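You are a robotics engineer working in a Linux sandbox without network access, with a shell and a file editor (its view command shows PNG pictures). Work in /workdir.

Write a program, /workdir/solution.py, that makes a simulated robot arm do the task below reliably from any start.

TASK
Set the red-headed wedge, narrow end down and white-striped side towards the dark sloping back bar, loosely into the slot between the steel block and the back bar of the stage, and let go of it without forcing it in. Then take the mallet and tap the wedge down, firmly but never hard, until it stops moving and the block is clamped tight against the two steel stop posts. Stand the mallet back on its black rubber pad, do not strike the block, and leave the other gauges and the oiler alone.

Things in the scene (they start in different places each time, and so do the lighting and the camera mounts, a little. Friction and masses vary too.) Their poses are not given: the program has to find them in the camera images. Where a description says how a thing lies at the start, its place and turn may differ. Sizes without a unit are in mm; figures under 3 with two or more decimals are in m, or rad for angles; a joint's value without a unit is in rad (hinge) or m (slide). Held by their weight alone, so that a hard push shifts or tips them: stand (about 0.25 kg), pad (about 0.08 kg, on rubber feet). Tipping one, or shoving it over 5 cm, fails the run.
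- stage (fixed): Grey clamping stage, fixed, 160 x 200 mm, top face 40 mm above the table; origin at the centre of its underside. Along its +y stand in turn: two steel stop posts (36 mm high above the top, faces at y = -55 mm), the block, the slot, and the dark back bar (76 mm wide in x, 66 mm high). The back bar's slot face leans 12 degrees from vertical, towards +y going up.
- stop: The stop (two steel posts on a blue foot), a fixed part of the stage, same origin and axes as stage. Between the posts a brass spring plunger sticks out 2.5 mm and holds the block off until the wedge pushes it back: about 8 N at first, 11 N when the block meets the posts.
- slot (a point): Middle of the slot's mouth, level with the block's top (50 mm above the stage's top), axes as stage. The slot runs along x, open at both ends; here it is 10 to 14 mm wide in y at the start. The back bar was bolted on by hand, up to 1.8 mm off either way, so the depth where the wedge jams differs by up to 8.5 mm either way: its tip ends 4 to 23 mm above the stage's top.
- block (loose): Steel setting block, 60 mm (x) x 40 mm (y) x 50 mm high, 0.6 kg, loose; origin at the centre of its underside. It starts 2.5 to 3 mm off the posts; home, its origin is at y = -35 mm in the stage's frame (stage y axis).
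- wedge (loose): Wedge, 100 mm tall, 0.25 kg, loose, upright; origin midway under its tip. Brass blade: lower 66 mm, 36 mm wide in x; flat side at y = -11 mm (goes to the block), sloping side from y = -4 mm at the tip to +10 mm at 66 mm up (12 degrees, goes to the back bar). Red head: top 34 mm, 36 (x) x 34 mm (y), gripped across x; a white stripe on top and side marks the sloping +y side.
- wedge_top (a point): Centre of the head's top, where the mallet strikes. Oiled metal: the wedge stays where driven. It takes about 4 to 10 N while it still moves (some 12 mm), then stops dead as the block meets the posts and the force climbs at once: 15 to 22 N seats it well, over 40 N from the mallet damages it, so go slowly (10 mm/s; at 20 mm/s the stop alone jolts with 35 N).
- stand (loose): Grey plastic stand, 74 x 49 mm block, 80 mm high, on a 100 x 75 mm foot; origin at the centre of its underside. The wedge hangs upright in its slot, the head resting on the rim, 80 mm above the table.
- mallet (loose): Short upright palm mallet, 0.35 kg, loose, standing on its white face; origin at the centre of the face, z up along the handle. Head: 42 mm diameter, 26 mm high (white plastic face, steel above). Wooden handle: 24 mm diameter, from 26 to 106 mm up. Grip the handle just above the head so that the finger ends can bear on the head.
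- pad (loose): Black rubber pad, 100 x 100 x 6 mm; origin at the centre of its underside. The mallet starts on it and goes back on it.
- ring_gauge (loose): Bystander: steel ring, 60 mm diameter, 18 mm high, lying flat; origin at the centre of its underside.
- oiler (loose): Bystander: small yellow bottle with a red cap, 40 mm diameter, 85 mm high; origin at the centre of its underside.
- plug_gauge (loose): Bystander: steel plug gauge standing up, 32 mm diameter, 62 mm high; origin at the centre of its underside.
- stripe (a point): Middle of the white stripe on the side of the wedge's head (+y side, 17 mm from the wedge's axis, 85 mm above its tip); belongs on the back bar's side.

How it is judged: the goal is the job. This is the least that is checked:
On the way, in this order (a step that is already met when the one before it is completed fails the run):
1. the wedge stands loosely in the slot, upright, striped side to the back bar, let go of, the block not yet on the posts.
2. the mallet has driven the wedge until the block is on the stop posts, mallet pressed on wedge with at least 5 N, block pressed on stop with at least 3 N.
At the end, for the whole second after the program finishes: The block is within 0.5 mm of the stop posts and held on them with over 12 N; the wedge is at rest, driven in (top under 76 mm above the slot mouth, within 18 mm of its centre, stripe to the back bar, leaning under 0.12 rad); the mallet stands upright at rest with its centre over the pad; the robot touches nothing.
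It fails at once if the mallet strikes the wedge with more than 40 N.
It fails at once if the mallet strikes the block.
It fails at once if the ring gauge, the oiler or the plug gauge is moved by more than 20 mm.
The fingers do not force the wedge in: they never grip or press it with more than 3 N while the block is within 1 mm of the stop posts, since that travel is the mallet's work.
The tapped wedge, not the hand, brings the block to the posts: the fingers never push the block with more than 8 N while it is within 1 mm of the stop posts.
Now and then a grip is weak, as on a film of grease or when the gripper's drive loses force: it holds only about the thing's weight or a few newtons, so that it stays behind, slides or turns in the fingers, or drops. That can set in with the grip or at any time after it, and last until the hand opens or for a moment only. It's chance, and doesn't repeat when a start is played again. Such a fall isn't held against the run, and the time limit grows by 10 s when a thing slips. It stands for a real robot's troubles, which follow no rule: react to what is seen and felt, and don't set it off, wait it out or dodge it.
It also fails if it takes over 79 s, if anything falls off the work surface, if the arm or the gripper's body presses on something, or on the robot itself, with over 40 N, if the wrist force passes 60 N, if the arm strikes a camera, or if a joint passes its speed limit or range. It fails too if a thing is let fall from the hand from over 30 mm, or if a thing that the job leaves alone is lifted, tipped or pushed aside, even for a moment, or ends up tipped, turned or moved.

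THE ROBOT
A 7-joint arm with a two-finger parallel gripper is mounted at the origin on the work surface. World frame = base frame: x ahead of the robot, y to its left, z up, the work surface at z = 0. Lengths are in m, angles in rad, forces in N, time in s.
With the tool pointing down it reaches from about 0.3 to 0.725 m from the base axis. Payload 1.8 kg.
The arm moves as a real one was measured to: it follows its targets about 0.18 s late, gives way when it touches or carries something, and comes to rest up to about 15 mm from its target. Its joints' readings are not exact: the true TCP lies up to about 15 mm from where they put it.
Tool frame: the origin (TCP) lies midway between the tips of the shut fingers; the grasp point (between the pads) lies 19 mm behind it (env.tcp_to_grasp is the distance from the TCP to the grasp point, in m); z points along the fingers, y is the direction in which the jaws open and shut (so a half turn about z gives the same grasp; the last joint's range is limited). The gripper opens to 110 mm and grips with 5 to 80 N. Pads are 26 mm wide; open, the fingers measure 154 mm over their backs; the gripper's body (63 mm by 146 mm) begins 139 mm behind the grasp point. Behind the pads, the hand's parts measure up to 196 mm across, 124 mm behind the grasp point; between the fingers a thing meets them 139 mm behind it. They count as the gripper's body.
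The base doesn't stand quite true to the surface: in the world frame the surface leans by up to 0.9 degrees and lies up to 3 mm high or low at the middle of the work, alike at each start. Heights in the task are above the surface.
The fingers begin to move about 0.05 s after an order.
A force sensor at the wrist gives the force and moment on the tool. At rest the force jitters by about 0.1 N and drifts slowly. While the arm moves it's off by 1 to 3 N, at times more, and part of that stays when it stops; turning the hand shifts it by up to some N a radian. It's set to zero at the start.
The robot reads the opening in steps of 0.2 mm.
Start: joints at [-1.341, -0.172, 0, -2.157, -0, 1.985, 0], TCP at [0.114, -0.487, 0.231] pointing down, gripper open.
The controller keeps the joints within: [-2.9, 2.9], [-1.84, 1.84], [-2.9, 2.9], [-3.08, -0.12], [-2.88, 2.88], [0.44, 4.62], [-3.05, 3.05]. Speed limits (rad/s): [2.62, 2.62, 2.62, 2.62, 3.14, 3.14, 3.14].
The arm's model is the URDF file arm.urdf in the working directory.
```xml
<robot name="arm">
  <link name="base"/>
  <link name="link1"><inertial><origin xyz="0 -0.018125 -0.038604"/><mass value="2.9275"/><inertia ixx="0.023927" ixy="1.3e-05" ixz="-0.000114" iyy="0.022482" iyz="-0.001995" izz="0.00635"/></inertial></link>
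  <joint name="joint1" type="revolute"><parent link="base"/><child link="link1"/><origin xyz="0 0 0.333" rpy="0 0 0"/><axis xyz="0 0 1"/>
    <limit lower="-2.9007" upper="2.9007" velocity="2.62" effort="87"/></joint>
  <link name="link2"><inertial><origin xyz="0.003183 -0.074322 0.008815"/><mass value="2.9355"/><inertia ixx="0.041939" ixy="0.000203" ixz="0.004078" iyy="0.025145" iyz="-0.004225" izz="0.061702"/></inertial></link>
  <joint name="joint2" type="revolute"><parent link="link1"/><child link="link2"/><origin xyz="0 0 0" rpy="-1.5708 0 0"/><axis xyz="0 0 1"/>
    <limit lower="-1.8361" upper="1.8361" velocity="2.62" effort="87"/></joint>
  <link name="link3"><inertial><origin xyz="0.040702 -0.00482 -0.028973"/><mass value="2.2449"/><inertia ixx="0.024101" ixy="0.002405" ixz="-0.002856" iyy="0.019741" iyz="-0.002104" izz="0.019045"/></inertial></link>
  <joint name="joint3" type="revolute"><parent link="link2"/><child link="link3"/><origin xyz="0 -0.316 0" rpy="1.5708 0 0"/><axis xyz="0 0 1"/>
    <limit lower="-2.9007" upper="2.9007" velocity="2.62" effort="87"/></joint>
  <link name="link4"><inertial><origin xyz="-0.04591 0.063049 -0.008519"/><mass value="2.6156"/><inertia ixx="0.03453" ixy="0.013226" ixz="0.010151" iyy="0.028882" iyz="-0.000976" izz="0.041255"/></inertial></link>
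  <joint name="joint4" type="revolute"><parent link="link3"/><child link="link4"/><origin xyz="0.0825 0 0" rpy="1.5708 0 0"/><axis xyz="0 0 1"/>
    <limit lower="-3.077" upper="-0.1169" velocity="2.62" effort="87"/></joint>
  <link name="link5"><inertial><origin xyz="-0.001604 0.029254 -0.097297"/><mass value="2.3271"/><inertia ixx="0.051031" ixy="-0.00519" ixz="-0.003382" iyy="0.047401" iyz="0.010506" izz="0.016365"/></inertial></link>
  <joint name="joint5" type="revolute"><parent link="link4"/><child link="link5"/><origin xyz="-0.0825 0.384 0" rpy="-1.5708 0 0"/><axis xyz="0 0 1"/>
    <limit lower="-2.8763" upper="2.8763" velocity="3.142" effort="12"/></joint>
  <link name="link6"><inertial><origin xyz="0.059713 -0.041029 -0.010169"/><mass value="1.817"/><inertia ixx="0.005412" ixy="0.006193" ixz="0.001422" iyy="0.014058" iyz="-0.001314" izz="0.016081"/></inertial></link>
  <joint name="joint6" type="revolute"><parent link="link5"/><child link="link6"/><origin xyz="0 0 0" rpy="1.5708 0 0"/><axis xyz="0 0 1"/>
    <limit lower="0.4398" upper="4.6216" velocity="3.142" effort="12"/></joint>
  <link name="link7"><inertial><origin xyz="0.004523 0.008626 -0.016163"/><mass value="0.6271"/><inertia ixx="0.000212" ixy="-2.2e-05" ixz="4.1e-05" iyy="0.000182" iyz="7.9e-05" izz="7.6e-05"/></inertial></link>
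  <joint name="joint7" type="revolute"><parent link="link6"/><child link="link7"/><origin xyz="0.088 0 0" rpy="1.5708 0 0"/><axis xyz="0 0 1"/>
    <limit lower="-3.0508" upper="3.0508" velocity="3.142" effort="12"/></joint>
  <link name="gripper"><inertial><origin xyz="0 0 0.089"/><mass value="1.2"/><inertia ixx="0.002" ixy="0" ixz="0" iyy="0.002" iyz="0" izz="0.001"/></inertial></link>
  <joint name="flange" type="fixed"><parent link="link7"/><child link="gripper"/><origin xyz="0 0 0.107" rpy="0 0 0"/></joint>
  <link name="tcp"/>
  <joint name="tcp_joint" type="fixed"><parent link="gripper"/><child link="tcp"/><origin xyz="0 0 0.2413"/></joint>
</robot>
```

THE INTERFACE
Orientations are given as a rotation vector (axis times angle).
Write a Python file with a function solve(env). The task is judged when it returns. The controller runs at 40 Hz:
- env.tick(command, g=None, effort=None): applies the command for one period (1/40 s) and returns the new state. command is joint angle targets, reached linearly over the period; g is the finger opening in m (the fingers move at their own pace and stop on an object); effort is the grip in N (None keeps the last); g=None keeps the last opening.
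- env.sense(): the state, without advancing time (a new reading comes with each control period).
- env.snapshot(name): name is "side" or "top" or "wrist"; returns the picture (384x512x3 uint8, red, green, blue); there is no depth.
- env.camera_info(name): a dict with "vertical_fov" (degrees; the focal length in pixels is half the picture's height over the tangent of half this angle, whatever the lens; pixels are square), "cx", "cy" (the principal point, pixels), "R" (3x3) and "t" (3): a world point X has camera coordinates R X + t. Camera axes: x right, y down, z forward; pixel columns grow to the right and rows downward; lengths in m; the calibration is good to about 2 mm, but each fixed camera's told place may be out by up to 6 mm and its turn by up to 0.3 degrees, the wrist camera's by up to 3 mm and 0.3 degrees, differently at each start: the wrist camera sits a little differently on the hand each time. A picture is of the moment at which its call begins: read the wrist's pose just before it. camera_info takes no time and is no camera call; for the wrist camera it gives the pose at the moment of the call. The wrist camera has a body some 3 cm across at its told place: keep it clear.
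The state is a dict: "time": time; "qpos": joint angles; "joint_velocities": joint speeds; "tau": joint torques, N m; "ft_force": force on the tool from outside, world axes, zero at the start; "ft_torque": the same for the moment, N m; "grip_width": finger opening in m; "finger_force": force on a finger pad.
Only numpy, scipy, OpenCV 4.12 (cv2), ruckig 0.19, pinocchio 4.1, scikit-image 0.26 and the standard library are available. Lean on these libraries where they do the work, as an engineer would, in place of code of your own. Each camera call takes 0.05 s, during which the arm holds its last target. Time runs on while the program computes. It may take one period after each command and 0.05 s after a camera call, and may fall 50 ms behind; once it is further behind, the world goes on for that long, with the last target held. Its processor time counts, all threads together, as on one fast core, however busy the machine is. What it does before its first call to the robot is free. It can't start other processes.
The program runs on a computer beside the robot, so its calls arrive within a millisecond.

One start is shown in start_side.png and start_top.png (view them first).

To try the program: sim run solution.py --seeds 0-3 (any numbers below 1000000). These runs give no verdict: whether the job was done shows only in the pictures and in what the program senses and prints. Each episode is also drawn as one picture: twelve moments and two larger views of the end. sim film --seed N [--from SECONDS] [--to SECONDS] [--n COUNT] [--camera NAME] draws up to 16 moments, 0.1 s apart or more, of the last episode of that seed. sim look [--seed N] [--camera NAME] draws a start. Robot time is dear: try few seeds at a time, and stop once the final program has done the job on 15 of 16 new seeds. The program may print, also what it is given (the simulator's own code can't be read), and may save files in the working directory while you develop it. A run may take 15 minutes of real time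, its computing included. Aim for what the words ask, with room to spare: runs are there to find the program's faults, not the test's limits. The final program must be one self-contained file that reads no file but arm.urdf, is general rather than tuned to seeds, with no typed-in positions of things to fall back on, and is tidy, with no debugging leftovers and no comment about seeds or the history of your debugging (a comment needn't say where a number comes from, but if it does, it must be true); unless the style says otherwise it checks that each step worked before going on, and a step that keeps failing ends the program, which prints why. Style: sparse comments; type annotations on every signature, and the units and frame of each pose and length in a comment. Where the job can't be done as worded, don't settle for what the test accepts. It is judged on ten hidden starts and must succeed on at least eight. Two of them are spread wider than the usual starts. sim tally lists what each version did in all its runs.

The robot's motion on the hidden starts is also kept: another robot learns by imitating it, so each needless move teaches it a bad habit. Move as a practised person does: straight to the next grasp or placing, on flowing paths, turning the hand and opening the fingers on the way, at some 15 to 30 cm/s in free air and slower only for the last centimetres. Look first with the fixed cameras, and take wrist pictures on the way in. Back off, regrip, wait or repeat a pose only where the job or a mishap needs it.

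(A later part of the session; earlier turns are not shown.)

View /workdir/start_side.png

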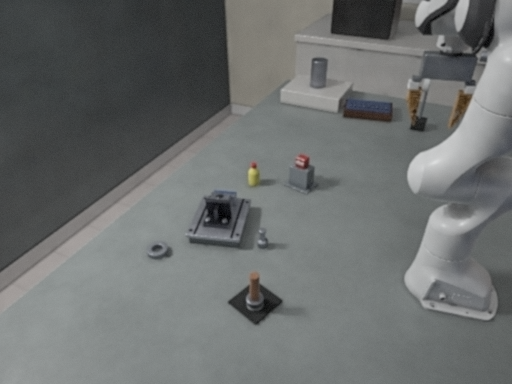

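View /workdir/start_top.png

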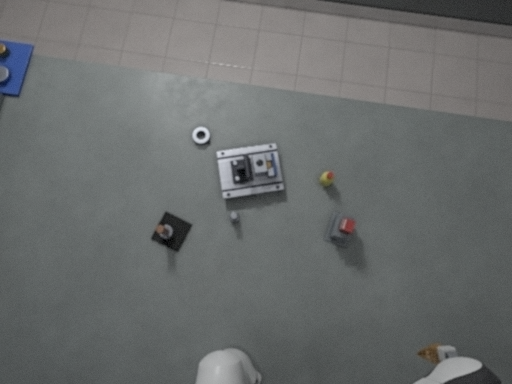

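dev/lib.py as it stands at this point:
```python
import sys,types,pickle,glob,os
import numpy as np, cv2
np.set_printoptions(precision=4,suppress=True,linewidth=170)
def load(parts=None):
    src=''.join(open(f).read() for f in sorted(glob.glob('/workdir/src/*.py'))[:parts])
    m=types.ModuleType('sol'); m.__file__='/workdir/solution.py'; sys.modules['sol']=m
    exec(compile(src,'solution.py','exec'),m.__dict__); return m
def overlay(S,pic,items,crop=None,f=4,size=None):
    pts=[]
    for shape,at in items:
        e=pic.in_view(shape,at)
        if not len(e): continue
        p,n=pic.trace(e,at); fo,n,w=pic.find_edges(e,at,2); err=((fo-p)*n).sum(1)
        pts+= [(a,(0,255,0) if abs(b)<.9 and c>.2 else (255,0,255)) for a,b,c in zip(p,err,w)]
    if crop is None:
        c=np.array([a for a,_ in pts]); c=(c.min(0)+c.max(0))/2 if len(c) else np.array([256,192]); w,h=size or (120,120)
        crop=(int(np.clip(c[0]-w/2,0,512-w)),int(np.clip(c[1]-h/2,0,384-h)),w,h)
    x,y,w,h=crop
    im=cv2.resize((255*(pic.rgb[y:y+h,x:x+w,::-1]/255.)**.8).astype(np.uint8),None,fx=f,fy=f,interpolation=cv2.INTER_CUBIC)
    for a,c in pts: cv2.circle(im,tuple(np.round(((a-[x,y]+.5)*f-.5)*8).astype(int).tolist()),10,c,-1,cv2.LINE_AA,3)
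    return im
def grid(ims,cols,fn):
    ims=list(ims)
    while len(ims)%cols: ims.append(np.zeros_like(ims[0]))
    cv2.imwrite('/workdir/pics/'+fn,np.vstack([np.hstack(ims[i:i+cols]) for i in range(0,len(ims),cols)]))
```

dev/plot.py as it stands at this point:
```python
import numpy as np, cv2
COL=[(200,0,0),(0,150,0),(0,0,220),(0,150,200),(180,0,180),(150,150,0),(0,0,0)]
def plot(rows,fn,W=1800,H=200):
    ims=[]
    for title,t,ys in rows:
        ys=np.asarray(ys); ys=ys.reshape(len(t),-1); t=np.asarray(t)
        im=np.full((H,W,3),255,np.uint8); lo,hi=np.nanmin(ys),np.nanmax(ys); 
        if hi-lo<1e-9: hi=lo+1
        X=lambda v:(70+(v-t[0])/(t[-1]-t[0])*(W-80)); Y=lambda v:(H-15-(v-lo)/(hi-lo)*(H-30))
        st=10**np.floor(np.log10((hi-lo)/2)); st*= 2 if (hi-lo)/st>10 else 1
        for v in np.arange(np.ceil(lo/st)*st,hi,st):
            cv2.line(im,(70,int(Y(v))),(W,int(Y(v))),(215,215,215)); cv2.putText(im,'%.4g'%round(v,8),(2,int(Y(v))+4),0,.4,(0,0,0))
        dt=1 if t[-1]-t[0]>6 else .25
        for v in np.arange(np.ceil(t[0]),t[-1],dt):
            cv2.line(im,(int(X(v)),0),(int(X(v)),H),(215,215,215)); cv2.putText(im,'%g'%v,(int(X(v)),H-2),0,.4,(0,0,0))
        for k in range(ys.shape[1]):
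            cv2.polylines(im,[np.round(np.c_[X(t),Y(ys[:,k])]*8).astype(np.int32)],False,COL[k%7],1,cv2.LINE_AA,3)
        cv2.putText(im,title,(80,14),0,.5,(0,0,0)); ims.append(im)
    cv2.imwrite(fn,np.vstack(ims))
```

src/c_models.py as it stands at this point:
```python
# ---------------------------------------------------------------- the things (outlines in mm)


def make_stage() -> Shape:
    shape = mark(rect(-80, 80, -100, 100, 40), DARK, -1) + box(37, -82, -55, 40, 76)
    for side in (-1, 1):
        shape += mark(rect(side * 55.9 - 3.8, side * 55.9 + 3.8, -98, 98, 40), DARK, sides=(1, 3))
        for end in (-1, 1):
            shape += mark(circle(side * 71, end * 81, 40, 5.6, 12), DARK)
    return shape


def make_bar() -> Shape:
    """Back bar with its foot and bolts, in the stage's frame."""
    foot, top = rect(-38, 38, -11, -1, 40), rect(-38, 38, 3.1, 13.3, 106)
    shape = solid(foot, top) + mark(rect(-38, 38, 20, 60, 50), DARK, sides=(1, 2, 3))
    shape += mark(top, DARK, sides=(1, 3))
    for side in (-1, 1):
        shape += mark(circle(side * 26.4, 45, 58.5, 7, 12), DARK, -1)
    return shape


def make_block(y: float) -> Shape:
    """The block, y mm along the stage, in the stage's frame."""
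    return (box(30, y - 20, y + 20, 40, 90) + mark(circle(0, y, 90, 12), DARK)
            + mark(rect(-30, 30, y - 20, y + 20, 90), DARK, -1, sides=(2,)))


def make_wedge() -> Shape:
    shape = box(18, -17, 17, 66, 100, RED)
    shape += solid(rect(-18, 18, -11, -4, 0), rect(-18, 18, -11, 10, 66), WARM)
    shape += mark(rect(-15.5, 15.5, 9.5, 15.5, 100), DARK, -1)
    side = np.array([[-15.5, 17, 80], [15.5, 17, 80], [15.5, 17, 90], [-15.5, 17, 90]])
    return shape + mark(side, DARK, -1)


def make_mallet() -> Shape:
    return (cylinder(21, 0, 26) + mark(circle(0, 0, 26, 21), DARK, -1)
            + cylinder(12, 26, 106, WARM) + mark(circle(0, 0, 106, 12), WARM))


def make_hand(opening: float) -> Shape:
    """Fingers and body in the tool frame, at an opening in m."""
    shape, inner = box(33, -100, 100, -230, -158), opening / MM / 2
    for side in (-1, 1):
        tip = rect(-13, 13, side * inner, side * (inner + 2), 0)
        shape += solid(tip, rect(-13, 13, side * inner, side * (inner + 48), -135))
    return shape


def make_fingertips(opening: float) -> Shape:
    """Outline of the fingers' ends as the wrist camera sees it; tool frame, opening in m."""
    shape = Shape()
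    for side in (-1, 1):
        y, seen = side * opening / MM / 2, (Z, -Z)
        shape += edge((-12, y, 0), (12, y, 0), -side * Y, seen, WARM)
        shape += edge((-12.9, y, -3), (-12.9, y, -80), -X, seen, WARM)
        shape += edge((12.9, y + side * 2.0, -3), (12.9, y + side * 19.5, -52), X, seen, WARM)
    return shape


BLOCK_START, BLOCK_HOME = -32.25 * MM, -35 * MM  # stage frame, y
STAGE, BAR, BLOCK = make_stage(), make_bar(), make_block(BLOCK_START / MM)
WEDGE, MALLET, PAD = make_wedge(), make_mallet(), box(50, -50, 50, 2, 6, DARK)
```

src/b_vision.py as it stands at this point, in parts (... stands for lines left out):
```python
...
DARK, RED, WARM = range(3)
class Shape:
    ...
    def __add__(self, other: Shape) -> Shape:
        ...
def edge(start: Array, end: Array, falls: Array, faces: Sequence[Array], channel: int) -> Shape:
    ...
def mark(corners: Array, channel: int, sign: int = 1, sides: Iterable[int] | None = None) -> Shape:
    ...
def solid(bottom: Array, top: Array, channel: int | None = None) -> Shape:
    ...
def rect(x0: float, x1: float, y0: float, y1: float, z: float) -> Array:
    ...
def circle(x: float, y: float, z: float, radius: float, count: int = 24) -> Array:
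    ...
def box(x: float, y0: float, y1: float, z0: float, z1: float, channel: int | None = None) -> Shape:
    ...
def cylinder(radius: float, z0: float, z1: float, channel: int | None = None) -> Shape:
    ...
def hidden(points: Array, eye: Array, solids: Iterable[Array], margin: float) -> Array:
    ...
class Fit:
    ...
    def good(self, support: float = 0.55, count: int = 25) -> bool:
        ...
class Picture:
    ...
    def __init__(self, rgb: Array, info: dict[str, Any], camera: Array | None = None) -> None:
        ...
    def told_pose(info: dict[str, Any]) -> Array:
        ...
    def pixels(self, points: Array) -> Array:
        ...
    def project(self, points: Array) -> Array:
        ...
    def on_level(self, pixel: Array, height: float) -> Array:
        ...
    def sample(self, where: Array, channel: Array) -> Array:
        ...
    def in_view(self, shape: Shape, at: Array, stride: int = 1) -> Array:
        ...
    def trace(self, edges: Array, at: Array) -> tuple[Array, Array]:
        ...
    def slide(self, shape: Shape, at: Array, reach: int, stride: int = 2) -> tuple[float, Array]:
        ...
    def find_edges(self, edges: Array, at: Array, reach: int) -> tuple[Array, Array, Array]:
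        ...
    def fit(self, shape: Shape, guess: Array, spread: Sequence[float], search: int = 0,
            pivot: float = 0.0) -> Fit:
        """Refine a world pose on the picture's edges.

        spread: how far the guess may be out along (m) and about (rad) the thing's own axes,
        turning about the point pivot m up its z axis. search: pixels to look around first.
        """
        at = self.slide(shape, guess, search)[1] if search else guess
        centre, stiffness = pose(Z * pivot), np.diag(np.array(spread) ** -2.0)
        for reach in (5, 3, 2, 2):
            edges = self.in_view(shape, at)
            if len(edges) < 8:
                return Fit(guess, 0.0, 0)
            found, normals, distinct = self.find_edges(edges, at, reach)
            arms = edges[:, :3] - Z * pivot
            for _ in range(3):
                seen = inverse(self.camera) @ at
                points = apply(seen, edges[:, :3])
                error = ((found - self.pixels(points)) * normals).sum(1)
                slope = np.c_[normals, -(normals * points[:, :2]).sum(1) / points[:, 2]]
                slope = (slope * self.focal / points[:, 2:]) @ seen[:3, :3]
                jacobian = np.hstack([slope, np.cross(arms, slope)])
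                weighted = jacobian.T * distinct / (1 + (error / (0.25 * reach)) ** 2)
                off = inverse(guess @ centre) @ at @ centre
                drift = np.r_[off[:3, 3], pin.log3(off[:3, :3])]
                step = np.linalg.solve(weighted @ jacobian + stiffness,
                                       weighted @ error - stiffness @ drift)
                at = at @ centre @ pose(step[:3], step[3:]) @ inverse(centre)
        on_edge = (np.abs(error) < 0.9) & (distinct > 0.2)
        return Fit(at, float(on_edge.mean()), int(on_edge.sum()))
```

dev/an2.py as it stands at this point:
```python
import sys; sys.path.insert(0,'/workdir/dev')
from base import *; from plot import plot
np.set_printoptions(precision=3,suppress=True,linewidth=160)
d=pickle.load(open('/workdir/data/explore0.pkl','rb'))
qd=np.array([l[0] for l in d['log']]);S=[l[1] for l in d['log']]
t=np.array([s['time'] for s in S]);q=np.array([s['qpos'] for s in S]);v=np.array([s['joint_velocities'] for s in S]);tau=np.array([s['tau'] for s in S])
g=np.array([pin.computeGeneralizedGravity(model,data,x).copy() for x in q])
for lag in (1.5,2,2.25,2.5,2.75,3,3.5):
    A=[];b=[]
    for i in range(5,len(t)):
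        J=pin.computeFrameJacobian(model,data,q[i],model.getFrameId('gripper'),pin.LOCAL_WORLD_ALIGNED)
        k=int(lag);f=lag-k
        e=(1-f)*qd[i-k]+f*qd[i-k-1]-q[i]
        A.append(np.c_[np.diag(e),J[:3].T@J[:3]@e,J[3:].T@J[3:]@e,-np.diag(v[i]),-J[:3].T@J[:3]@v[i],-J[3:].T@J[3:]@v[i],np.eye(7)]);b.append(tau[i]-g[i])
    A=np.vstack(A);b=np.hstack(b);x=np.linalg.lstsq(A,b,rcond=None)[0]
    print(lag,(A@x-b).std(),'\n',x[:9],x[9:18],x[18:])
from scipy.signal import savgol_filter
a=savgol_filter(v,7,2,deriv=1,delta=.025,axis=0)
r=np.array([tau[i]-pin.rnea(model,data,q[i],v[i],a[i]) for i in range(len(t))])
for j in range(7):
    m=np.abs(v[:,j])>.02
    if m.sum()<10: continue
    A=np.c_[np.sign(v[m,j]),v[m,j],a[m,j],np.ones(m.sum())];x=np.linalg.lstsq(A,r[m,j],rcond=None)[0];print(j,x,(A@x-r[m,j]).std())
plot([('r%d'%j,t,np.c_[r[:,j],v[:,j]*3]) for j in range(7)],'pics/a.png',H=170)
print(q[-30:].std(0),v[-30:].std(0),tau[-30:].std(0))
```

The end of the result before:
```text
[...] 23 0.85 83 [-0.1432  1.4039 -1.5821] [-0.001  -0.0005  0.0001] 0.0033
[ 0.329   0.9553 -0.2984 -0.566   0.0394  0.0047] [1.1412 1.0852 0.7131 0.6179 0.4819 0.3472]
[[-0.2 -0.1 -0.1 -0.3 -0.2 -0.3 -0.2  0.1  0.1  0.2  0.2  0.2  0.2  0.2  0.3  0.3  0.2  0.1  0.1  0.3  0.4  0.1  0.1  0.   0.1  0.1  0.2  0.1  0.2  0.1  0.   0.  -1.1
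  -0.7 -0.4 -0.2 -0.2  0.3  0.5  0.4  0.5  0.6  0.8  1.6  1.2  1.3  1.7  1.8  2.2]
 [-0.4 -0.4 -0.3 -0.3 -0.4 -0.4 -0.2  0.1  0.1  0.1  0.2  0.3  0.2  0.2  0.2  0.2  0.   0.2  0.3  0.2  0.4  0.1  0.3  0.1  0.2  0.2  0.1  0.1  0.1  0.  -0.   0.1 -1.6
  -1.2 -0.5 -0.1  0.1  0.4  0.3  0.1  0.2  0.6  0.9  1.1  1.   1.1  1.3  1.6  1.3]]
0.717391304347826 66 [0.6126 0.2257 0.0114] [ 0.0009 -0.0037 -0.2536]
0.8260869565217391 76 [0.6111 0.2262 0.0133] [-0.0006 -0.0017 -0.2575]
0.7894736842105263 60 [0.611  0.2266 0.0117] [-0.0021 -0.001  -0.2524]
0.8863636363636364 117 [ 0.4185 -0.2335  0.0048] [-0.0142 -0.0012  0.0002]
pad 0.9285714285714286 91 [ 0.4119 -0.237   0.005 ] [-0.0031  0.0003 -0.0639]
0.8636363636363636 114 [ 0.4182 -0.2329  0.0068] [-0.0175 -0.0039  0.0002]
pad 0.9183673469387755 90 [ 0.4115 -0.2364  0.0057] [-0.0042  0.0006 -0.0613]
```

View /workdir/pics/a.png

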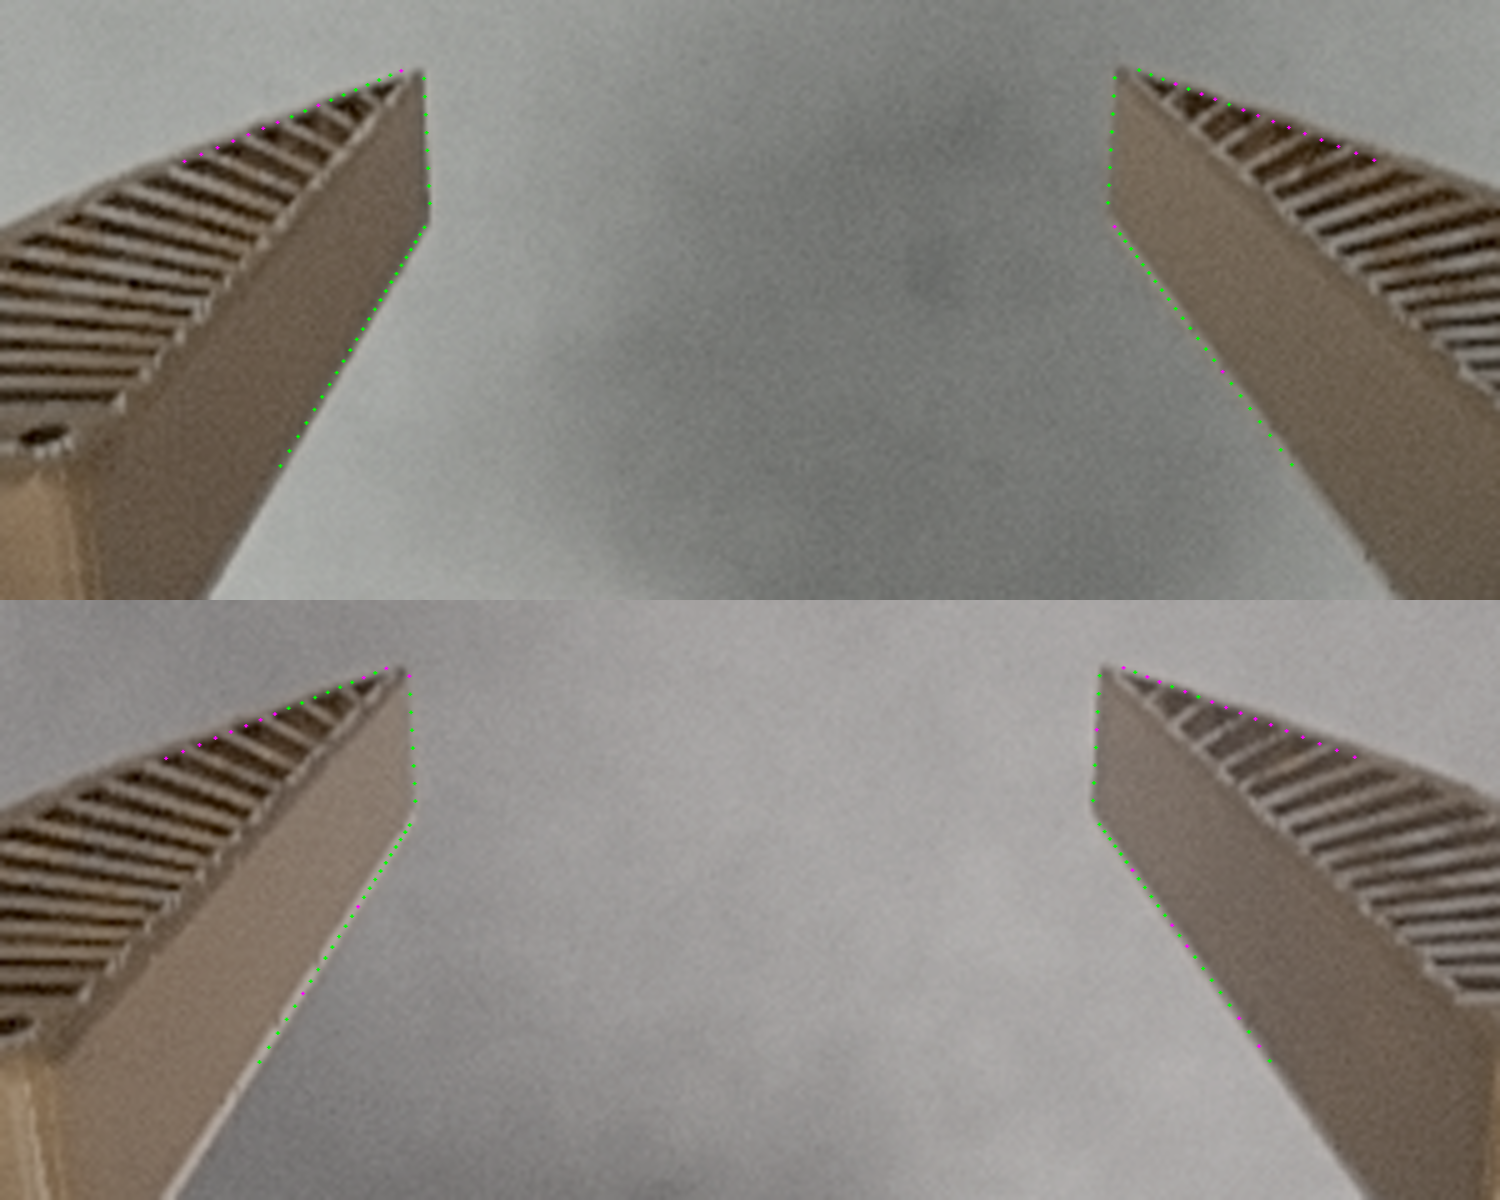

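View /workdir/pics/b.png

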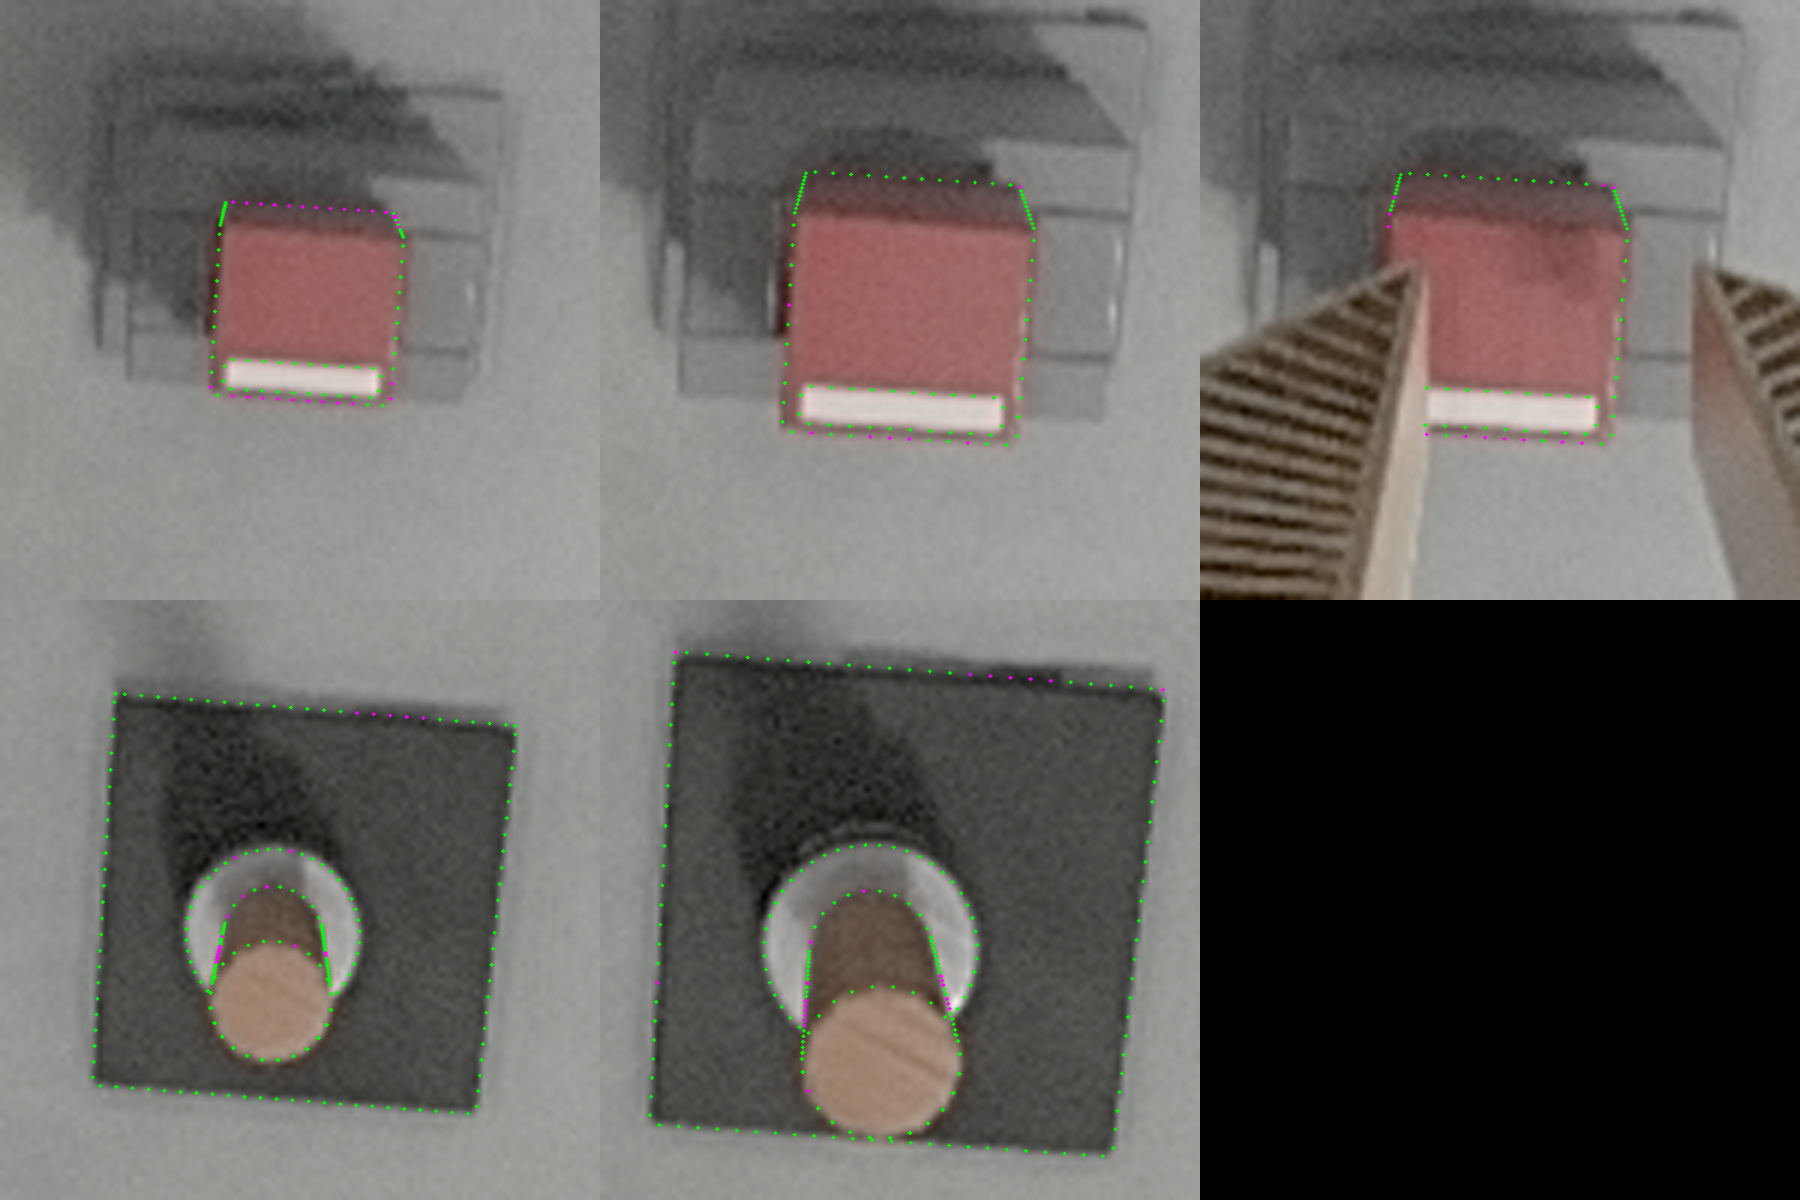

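```bash
cd /workdir; python - <<'E'
import re
s=open('src/c_models.py').read()
s=s.replace("(12.9, y + side * 2.0, -3), (12.9, y + side * 19.5, -52)","(12.9, y + side * 1.8, -3), (12.9, y + side * 21.3, -52)")
s=s.replace("shape += mark(rect(-15.5, 15.5, 9.5, 15.5, 100), DARK, -1)","shape += mark(rect(-16, 16, 9.3, 15.3, 100), DARK, -1)\n    shape += mark(rect(-18, 18, -16.7, 17, 100), DARK, -1, sides=(0,))")
s=s.replace("[[-15.5, 17, 80], [15.5, 17, 80], [15.5, 17, 90], [-15.5, 17, 90]]","[[-16, 17, 80], [16, 17, 80], [16, 17, 90], [-16, 17, 90]]")
open('src/c_models.py','w').write(s)
s=open('src/b_vision.py').read()
s=s.replace("""            arms = edges[:, :3] - Z * pivot
""","""            arms = edges[:, :3] - Z * pivot
            sight = unit(apply(inverse(at), self.camera[:3, 3]) - edges[:, :3])
            trust = distinct * np.linalg.norm(np.cross(sight, edges[:, 3:6]), axis=1)
            trust *= np.where(edges[:, 15] == DARK, 1.0, 0.6)  # colour edges are the blurrier
""").replace("jacobian.T * distinct /","jacobian.T * trust /")
open('src/b_vision.py','w').write(s)
E
cat > src/e_arm.py <<'E'
# ---------------------------------------------------------------- the arm

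DT = 1 / 40
JOINT_LOW = np.array([-2.9, -1.84, -2.9, -3.08, -2.88, 0.44, -3.05])
JOINT_HIGH = np.array([2.9, 1.84, 2.9, -0.12, 2.88, 4.62, 3.05])
DOWN = pose(turn=np.pi * X)

# The drives act as springs and dampers on the joints and on the flange, behind dry friction.
JOINT_STIFFNESS = np.diag([37.0, 30, 50, 25, 35, 25, 10])
JOINT_DAMPING = np.diag([5.0, 6, 5, 5.5, 3, 2.2, 1.1])
FLANGE_STIFFNESS = np.diag([400.0] * 3 + [15.0] * 3)
FLANGE_DAMPING = np.diag([37.0] * 3 + [2.5] * 3)
FRICTION = np.array([0.7, 1.0, 0.6, 1.2, 1.0, 0.42, 0.53])
MOBILITY = np.array([1, 1, 0.02, 1, 0.3, 1, 1])
GAIN=dict(p=.8,i=2.0,lam=3.,eps=.012,fr=.85,d=0.3)


def tool_pose(place: Array) -> Array:
    """World pose of a place: TCP x, y, z (m, world), then yaw, pitch and roll of the hand."""
    return (pose(place[:3], place[3] * Z) @ DOWN @ pose(turn=place[4] * Y)
            @ pose(turn=place[5] * X))


def place_of(tool: Array, near_yaw: float) -> Array:
    """Inverse of tool_pose, with the yaw unwrapped towards near_yaw."""
    yaw, pitch, roll = Rotation.from_matrix((tool @ DOWN)[:3, :3]).as_euler("ZYX")
    return np.r_[tool[:3, 3], near_yaw + wrap(yaw - near_yaw), -pitch, roll]


class Kinematics:
    def __init__(self) -> None:
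        urdf = Path("arm.urdf")
        self.model = pin.buildModelFromUrdf(
            str(urdf if urdf.exists() else Path(__file__).with_name("arm.urdf")))
        self.data = self.model.createData()

    def forward(self, q: Array) -> Array:
        """The tool's pose in the world."""
        pin.framesForwardKinematics(self.model, self.data, q)
        return self.data.oMf[self.model.getFrameId("tcp")].homogeneous

    def jacobian(self, q: Array, frame: str = "tcp") -> Array:
        return pin.computeFrameJacobian(self.model, self.data, q, self.model.getFrameId(frame),
                                        pin.LOCAL_WORLD_ALIGNED)

    def error(self, q: Array, goal: Array) -> Array:
        """Shift (m) and turn from the tool to a goal pose, world axes."""
        tool = self.forward(q)
        return np.r_[goal[:3, 3] - tool[:3, 3], pin.log3(goal[:3, :3] @ tool[:3, :3].T)]

    def resolve(self, q: Array, twist: Array, mobility: Array) -> Array:
        jacobian = self.jacobian(q)
        return mobility * (jacobian.T @ np.linalg.solve(
            jacobian * mobility @ jacobian.T + 1e-5 * np.eye(6), twist))

    def inverse(self, goal: Array, q: Array, steps: int = 3) -> Array:
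        """Joints near q that put the tool at a world pose."""
        for _ in range(steps):
            room = np.minimum(q - JOINT_LOW, JOINT_HIGH - q)
            step = self.resolve(q, self.error(q, goal), MOBILITY * np.clip(room / 0.3, 0.1, 1))
            q = np.clip(q + step / max(1.0, np.abs(step).max() / 0.2),
                        JOINT_LOW + 0.04, JOINT_HIGH - 0.04)
        return q


class Glide:
    """Jerk-limited straight-line motion of a few coordinates; its goal may change at any time."""

    def __init__(self, start: Array, scale: Sequence[float]) -> None:
        self.scale = np.array(scale)
        self.generator = ruckig.Ruckig(len(scale), DT)
        self.input = ruckig.InputParameter(len(scale))
        self.output = ruckig.OutputParameter(len(scale))
        self.input.synchronization = ruckig.Synchronization.Phase
        self.input.current_position = list(start)
        self.aim(start, 0.1)

    def aim(self, goal: Array, speed: float, end_speed: float = 0.0) -> None:
        """Head for goal at up to speed (m/s); end_speed is the first coordinate's on arrival."""
        limits = self.scale.copy()
        if len(limits) > 1:
            limits[:2] *= np.maximum(np.abs(unit((goal - self.position)[:2])), 0.5)
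        self.input.target_position = list(goal)
        self.input.target_velocity = [end_speed] + [0.0] * (len(limits) - 1)
        self.input.max_velocity = list(speed * limits)
        self.input.max_acceleration = list(0.7 * self.scale)
        self.input.max_jerk = list(4.0 * self.scale)
        trajectory = ruckig.Trajectory(len(limits))
        self.generator.calculate(self.input, trajectory)
        self.time_left = trajectory.duration

    def advance(self) -> None:
        self.generator.update(self.input, self.output)
        self.output.pass_to_input(self.input)
        self.time_left = max(0.0, self.time_left - DT)

    @property
    def position(self) -> Array:
        return np.array(self.input.current_position)


class Arm:
    """Tracks a gliding reference place, making up for the drives' lag, friction and give."""

    def __init__(self, env: Any, kinematics: Kinematics) -> None:
        self.env, self.kin = env, kinematics
        self.state = env.sense()
        q = np.array(self.state["qpos"])
        start = place_of(self.tool, -np.pi / 2)
        self.level = Glide(start[[0, 1, 3, 4, 5]], (1, 1, 4, 3, 3))
        self.height = Glide(start[2:3], (1,))
        self.path = deque([q] * 5, maxlen=5)
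        self.clock = self.state["time"]
        self.bias = np.zeros(7)
        self.push = np.zeros(3)  # N, world: what the tool is to exert or to carry
        self.stiff = 1.0  # share of the position feedback in use
        self.opening, self.effort = float(self.state["grip_width"]), 40.0
        self.forces: deque[Array] = deque([np.zeros(3)], maxlen=40)
        self.lag = np.zeros(6)

    @property
    def tool(self) -> Array:
        """The tool's measured pose in the world."""
        return self.kin.forward(np.array(self.state["qpos"]))

    @property
    def place(self) -> Array:
        """The reference place."""
        return np.insert(self.level.position, 2, self.height.position)

    @property
    def time(self) -> float:
        return self.state["time"]

    def force(self, ticks: int = 2) -> Array:
        """Mean of the last readings of the force on the tool, N, world axes."""
        return np.mean(list(self.forces)[-ticks:], axis=0)

    def aim(self, place: Array, speed: float) -> None:
        self.level.aim(np.delete(place, 2), speed)
        self.height.aim(place[2:3], speed)

    def tick(self, hold: int = 0) -> None:
        """One control period; hold: for how many more the target will stay, as for a picture."""
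        self.state = self.env.sense()
        missed = round((self.time - self.clock) / DT)
        for _ in range(1 + min(missed, 3)):
            self.level.advance()
            self.height.advance()
            self.path.append(self.kin.inverse(tool_pose(self.place), self.path[-1]))
        self.state = self.env.tick(self.command(hold), g=self.opening, effort=self.effort)
        self.clock = self.time
        self.forces.append(np.array(self.state["ft_force"]))

    def command(self, hold: int) -> Array:
        kin, q, path = self.kin, np.array(self.state["qpos"]), self.path
        velocity = (path[4] - path[2]) / (2 * DT)
        acceleration = (path[4] - 2 * path[3] + path[2]) / DT ** 2
        self.lag = kin.error(q, kin.forward(0.5 * (path[0] + path[0])))
        error = kin.resolve(q, self.lag * [1, 1, 1, 0.7, 0.7, 0.7], MOBILITY * [1, 1, 0, 1, 0.3, 1, 1])
        error = self.stiff * error / max(1.0, np.abs(error).max() / 0.05)
        flange = kin.jacobian(q, "gripper")
        stiffness = JOINT_STIFFNESS + flange.T @ FLANGE_STIFFNESS @ flange
        damping = JOINT_DAMPING + flange.T @ FLANGE_DAMPING @ flange
        self.bias = np.clip(self.bias + GAIN['i'] * DT * stiffness @ error, -1.5 * FRICTION, 1.5 * FRICTION)
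        speed_error = (path[1] - path[0]) / DT - np.array(self.state["joint_velocities"])
        torque = (damping @ (velocity + GAIN['d'] * self.stiff * speed_error)
                  + (pin.crba(kin.model, kin.data, q) + 0.08 * np.eye(7)) @ acceleration
                  + GAIN['fr'] * FRICTION * np.tanh((velocity + GAIN['lam'] * error) / GAIN['eps'])
                  + kin.jacobian(q)[:3].T @ self.push + self.bias)
        target = (path[3] + velocity * hold * DT / 2 + GAIN['p'] * error
                  + np.linalg.solve(stiffness, torque))
        return np.clip(target, JOINT_LOW + 0.01, JOINT_HIGH - 0.01)


E
cat > dev/toy.py <<'E'
import sys; sys.path.insert(0,'/workdir/dev')
from lib import *; from plot import plot
S=load(); from sol import *
class Toy:
    def __init__(s,fs=1,delay=2):
        s.k=Kinematics(); s.q=np.array([-1.341,-.172,0,-2.157,0,1.985,0]); s.v=np.zeros(7); s.t=0; s.c=[s.q.copy()]*5; s.f=fs*np.array([.75,1.05,.65,1.2,1.2,.43,.55]); s.delay=delay; s.log=[]
    def sense(s): return dict(time=s.t,qpos=s.q.copy(),joint_velocities=s.v+np.random.randn(7)*.0015,grip_width=.11,ft_force=np.zeros(3))
    def tick(s,c,g=None,effort=None):
        s.c.append(c.copy()); a,b=s.c[-2-s.delay],s.c[-1-s.delay]; n=10;h=DT/n
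        J=s.k.jacobian(s.q,'gripper'); K=np.diag([40.,30,50,25,35,25,10])+J.T@FLANGE_STIFFNESS@J; D=np.diag([4.,6,5,5,3,2,1])+J.T@np.diag([37]*3+[2]*3)@J
        M=pin.crba(s.k.model,s.k.data,s.q)+.1*np.eye(7); Mi=np.linalg.inv(M+h*D); p=np.zeros(7)
        for i in range(n):
            tau=K@(a+(b-a)*(i+1)/n-s.q)-D@s.v+np.array([-.2,-.4,0,.05,0,0,0]); v=s.v+h*Mi@tau+Mi@p
            for _ in range(6):
                for j in range(7):
                    pn=np.clip(p[j]-v[j]/Mi[j,j],-s.f[j]*h,s.f[j]*h); v=v+Mi[:,j]*(pn-p[j]); p[j]=pn
            s.v=v; s.q=s.q+h*v
        s.t+=DT; return s.sense()
def run(fs=1,delay=2):
    env=Toy(fs,delay); arm=Arm(env,Kinematics()); L=[]
    for p,sp,w in [([.45,-.2,.2,-1.5,0,0],.28,0),([.45,-.2,.09,-1.5,0,0],.15,.5),([.453,-.198,.09,-1.5,0,0],.05,.6),([.65,.1,.2,-1.8,0,0],.28,0),([.65,.1,.15,-1.8,0,0],.1,0),([.652,.101,.12,-1.8,0,0],.015,1.5)]:
        arm.aim(np.array(p),sp); n=int((max(arm.level.time_left,arm.height.time_left)+w)/DT)+1
        for _ in range(n): arm.tick(); L.append(np.r_[env.t,arm.lag*1e3,env.v])
    return np.array(L)
if __name__=='__main__':
    rows=[]; G=dict(GAIN)
    for ch,kw in [({},{}),(dict(p=.4,d=0,i=1.),{}),(dict(p=1.2,d=.5),{}),(dict(lam=6),{}),({},dict(fs=.7)),({},dict(fs=1.4))]:
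        GAIN.update(G);GAIN.update(ch);L=run(**kw); rows.append((str(ch)+str(kw),L[:,0],L[:,1:4]))
        if not ch and not kw: rows.append(('rot',L[:,0],L[:,4:7]))
    plot(rows,'/workdir/pics/a.png',H=170)
E
python dev/toy.py
```

View /workdir/pics/a.png

```text
Traceback (most recent call last):
  File "/workdir/dev/toy.py", line 28, in <module>
    GAIN.update(G);GAIN.update(ch);L=run(**kw); rows.append((str(ch)+str(kw),L[:,0],L[:,1:4]))
                                     ~~~^^^^^^
  File "/workdir/dev/toy.py", line 20, in run
    env=Toy(fs,delay); arm=Arm(env,Kinematics()); L=[]
                           ~~~^^^^^^^^^^^^^^^^^^
  File "solution.py", line 465, in __init__
  File "solution.py", line 431, in __init__
  File "solution.py", line 437, in aim
numpy._core._exceptions._UFuncOutputCastingError: Cannot cast ufunc 'multiply' output from dtype('float64') to dtype('int64') with casting rule 'same_kind'
```

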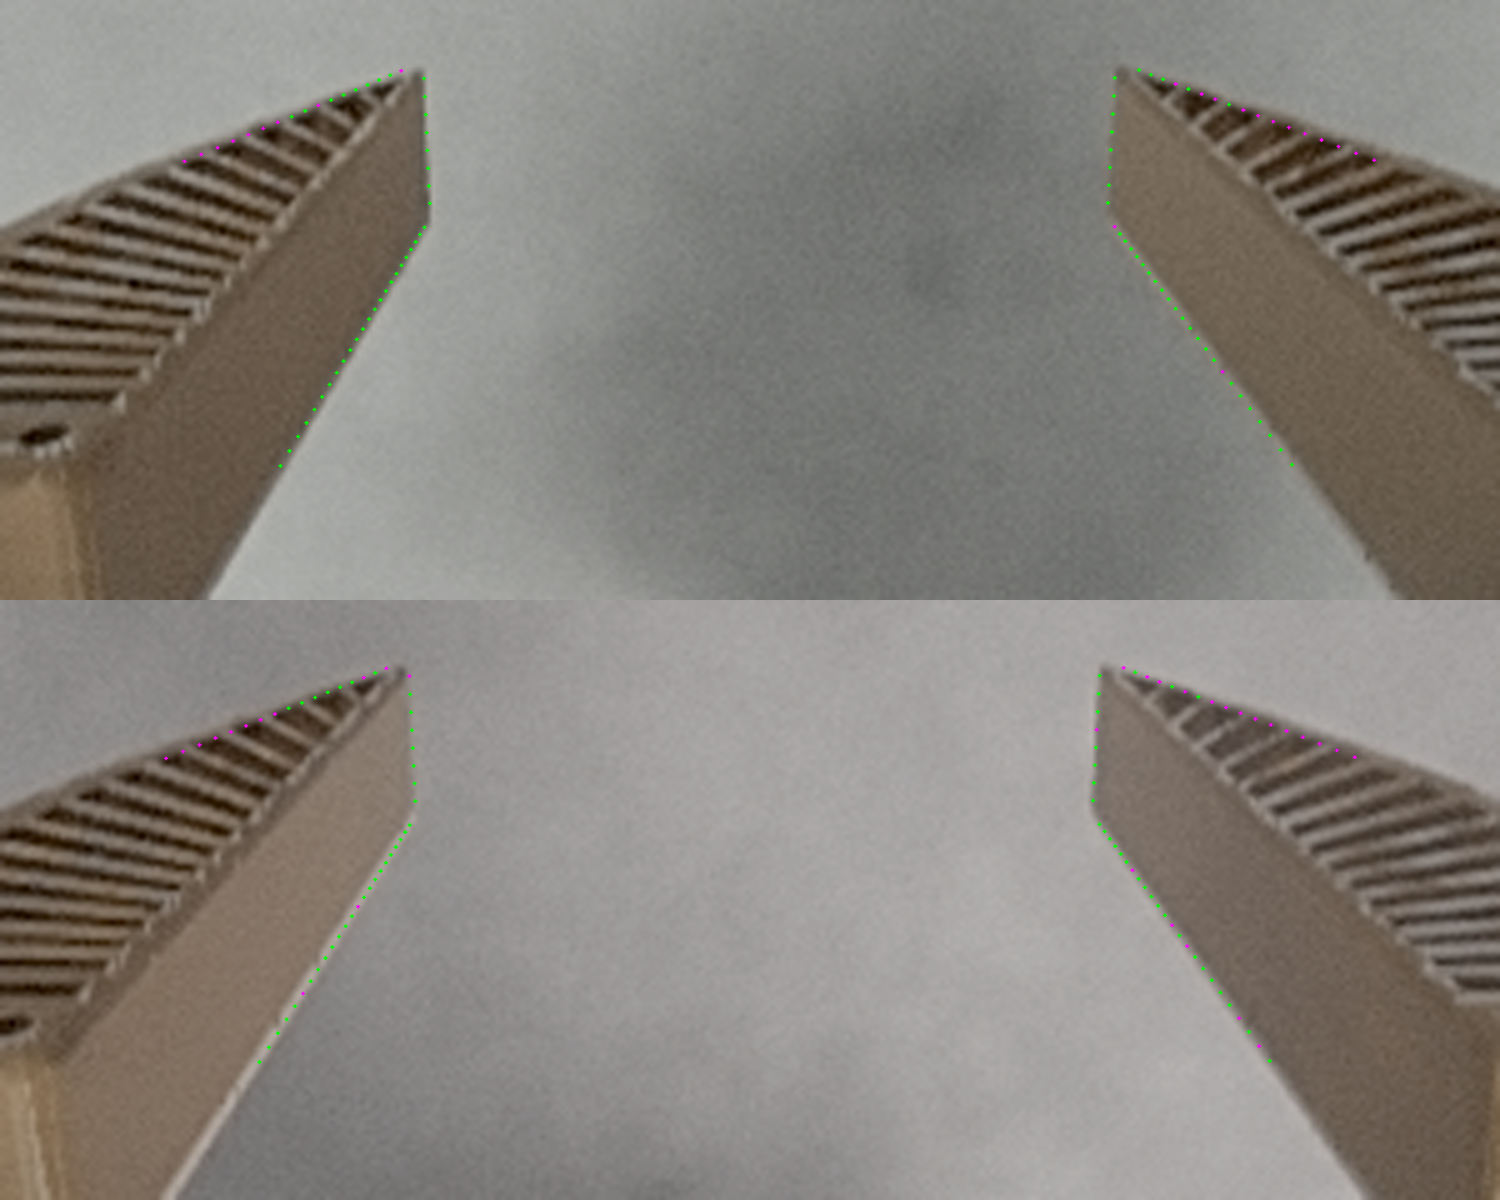

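```bash
cd /workdir; sed -i 's/self.scale = np.array(scale)/self.scale = np.array(scale, float)/; s/0.5 \* (path\[0\] + path\[0\])/path[0]/' src/e_arm.py; python dev/toy.py
```

View /workdir/pics/a.png

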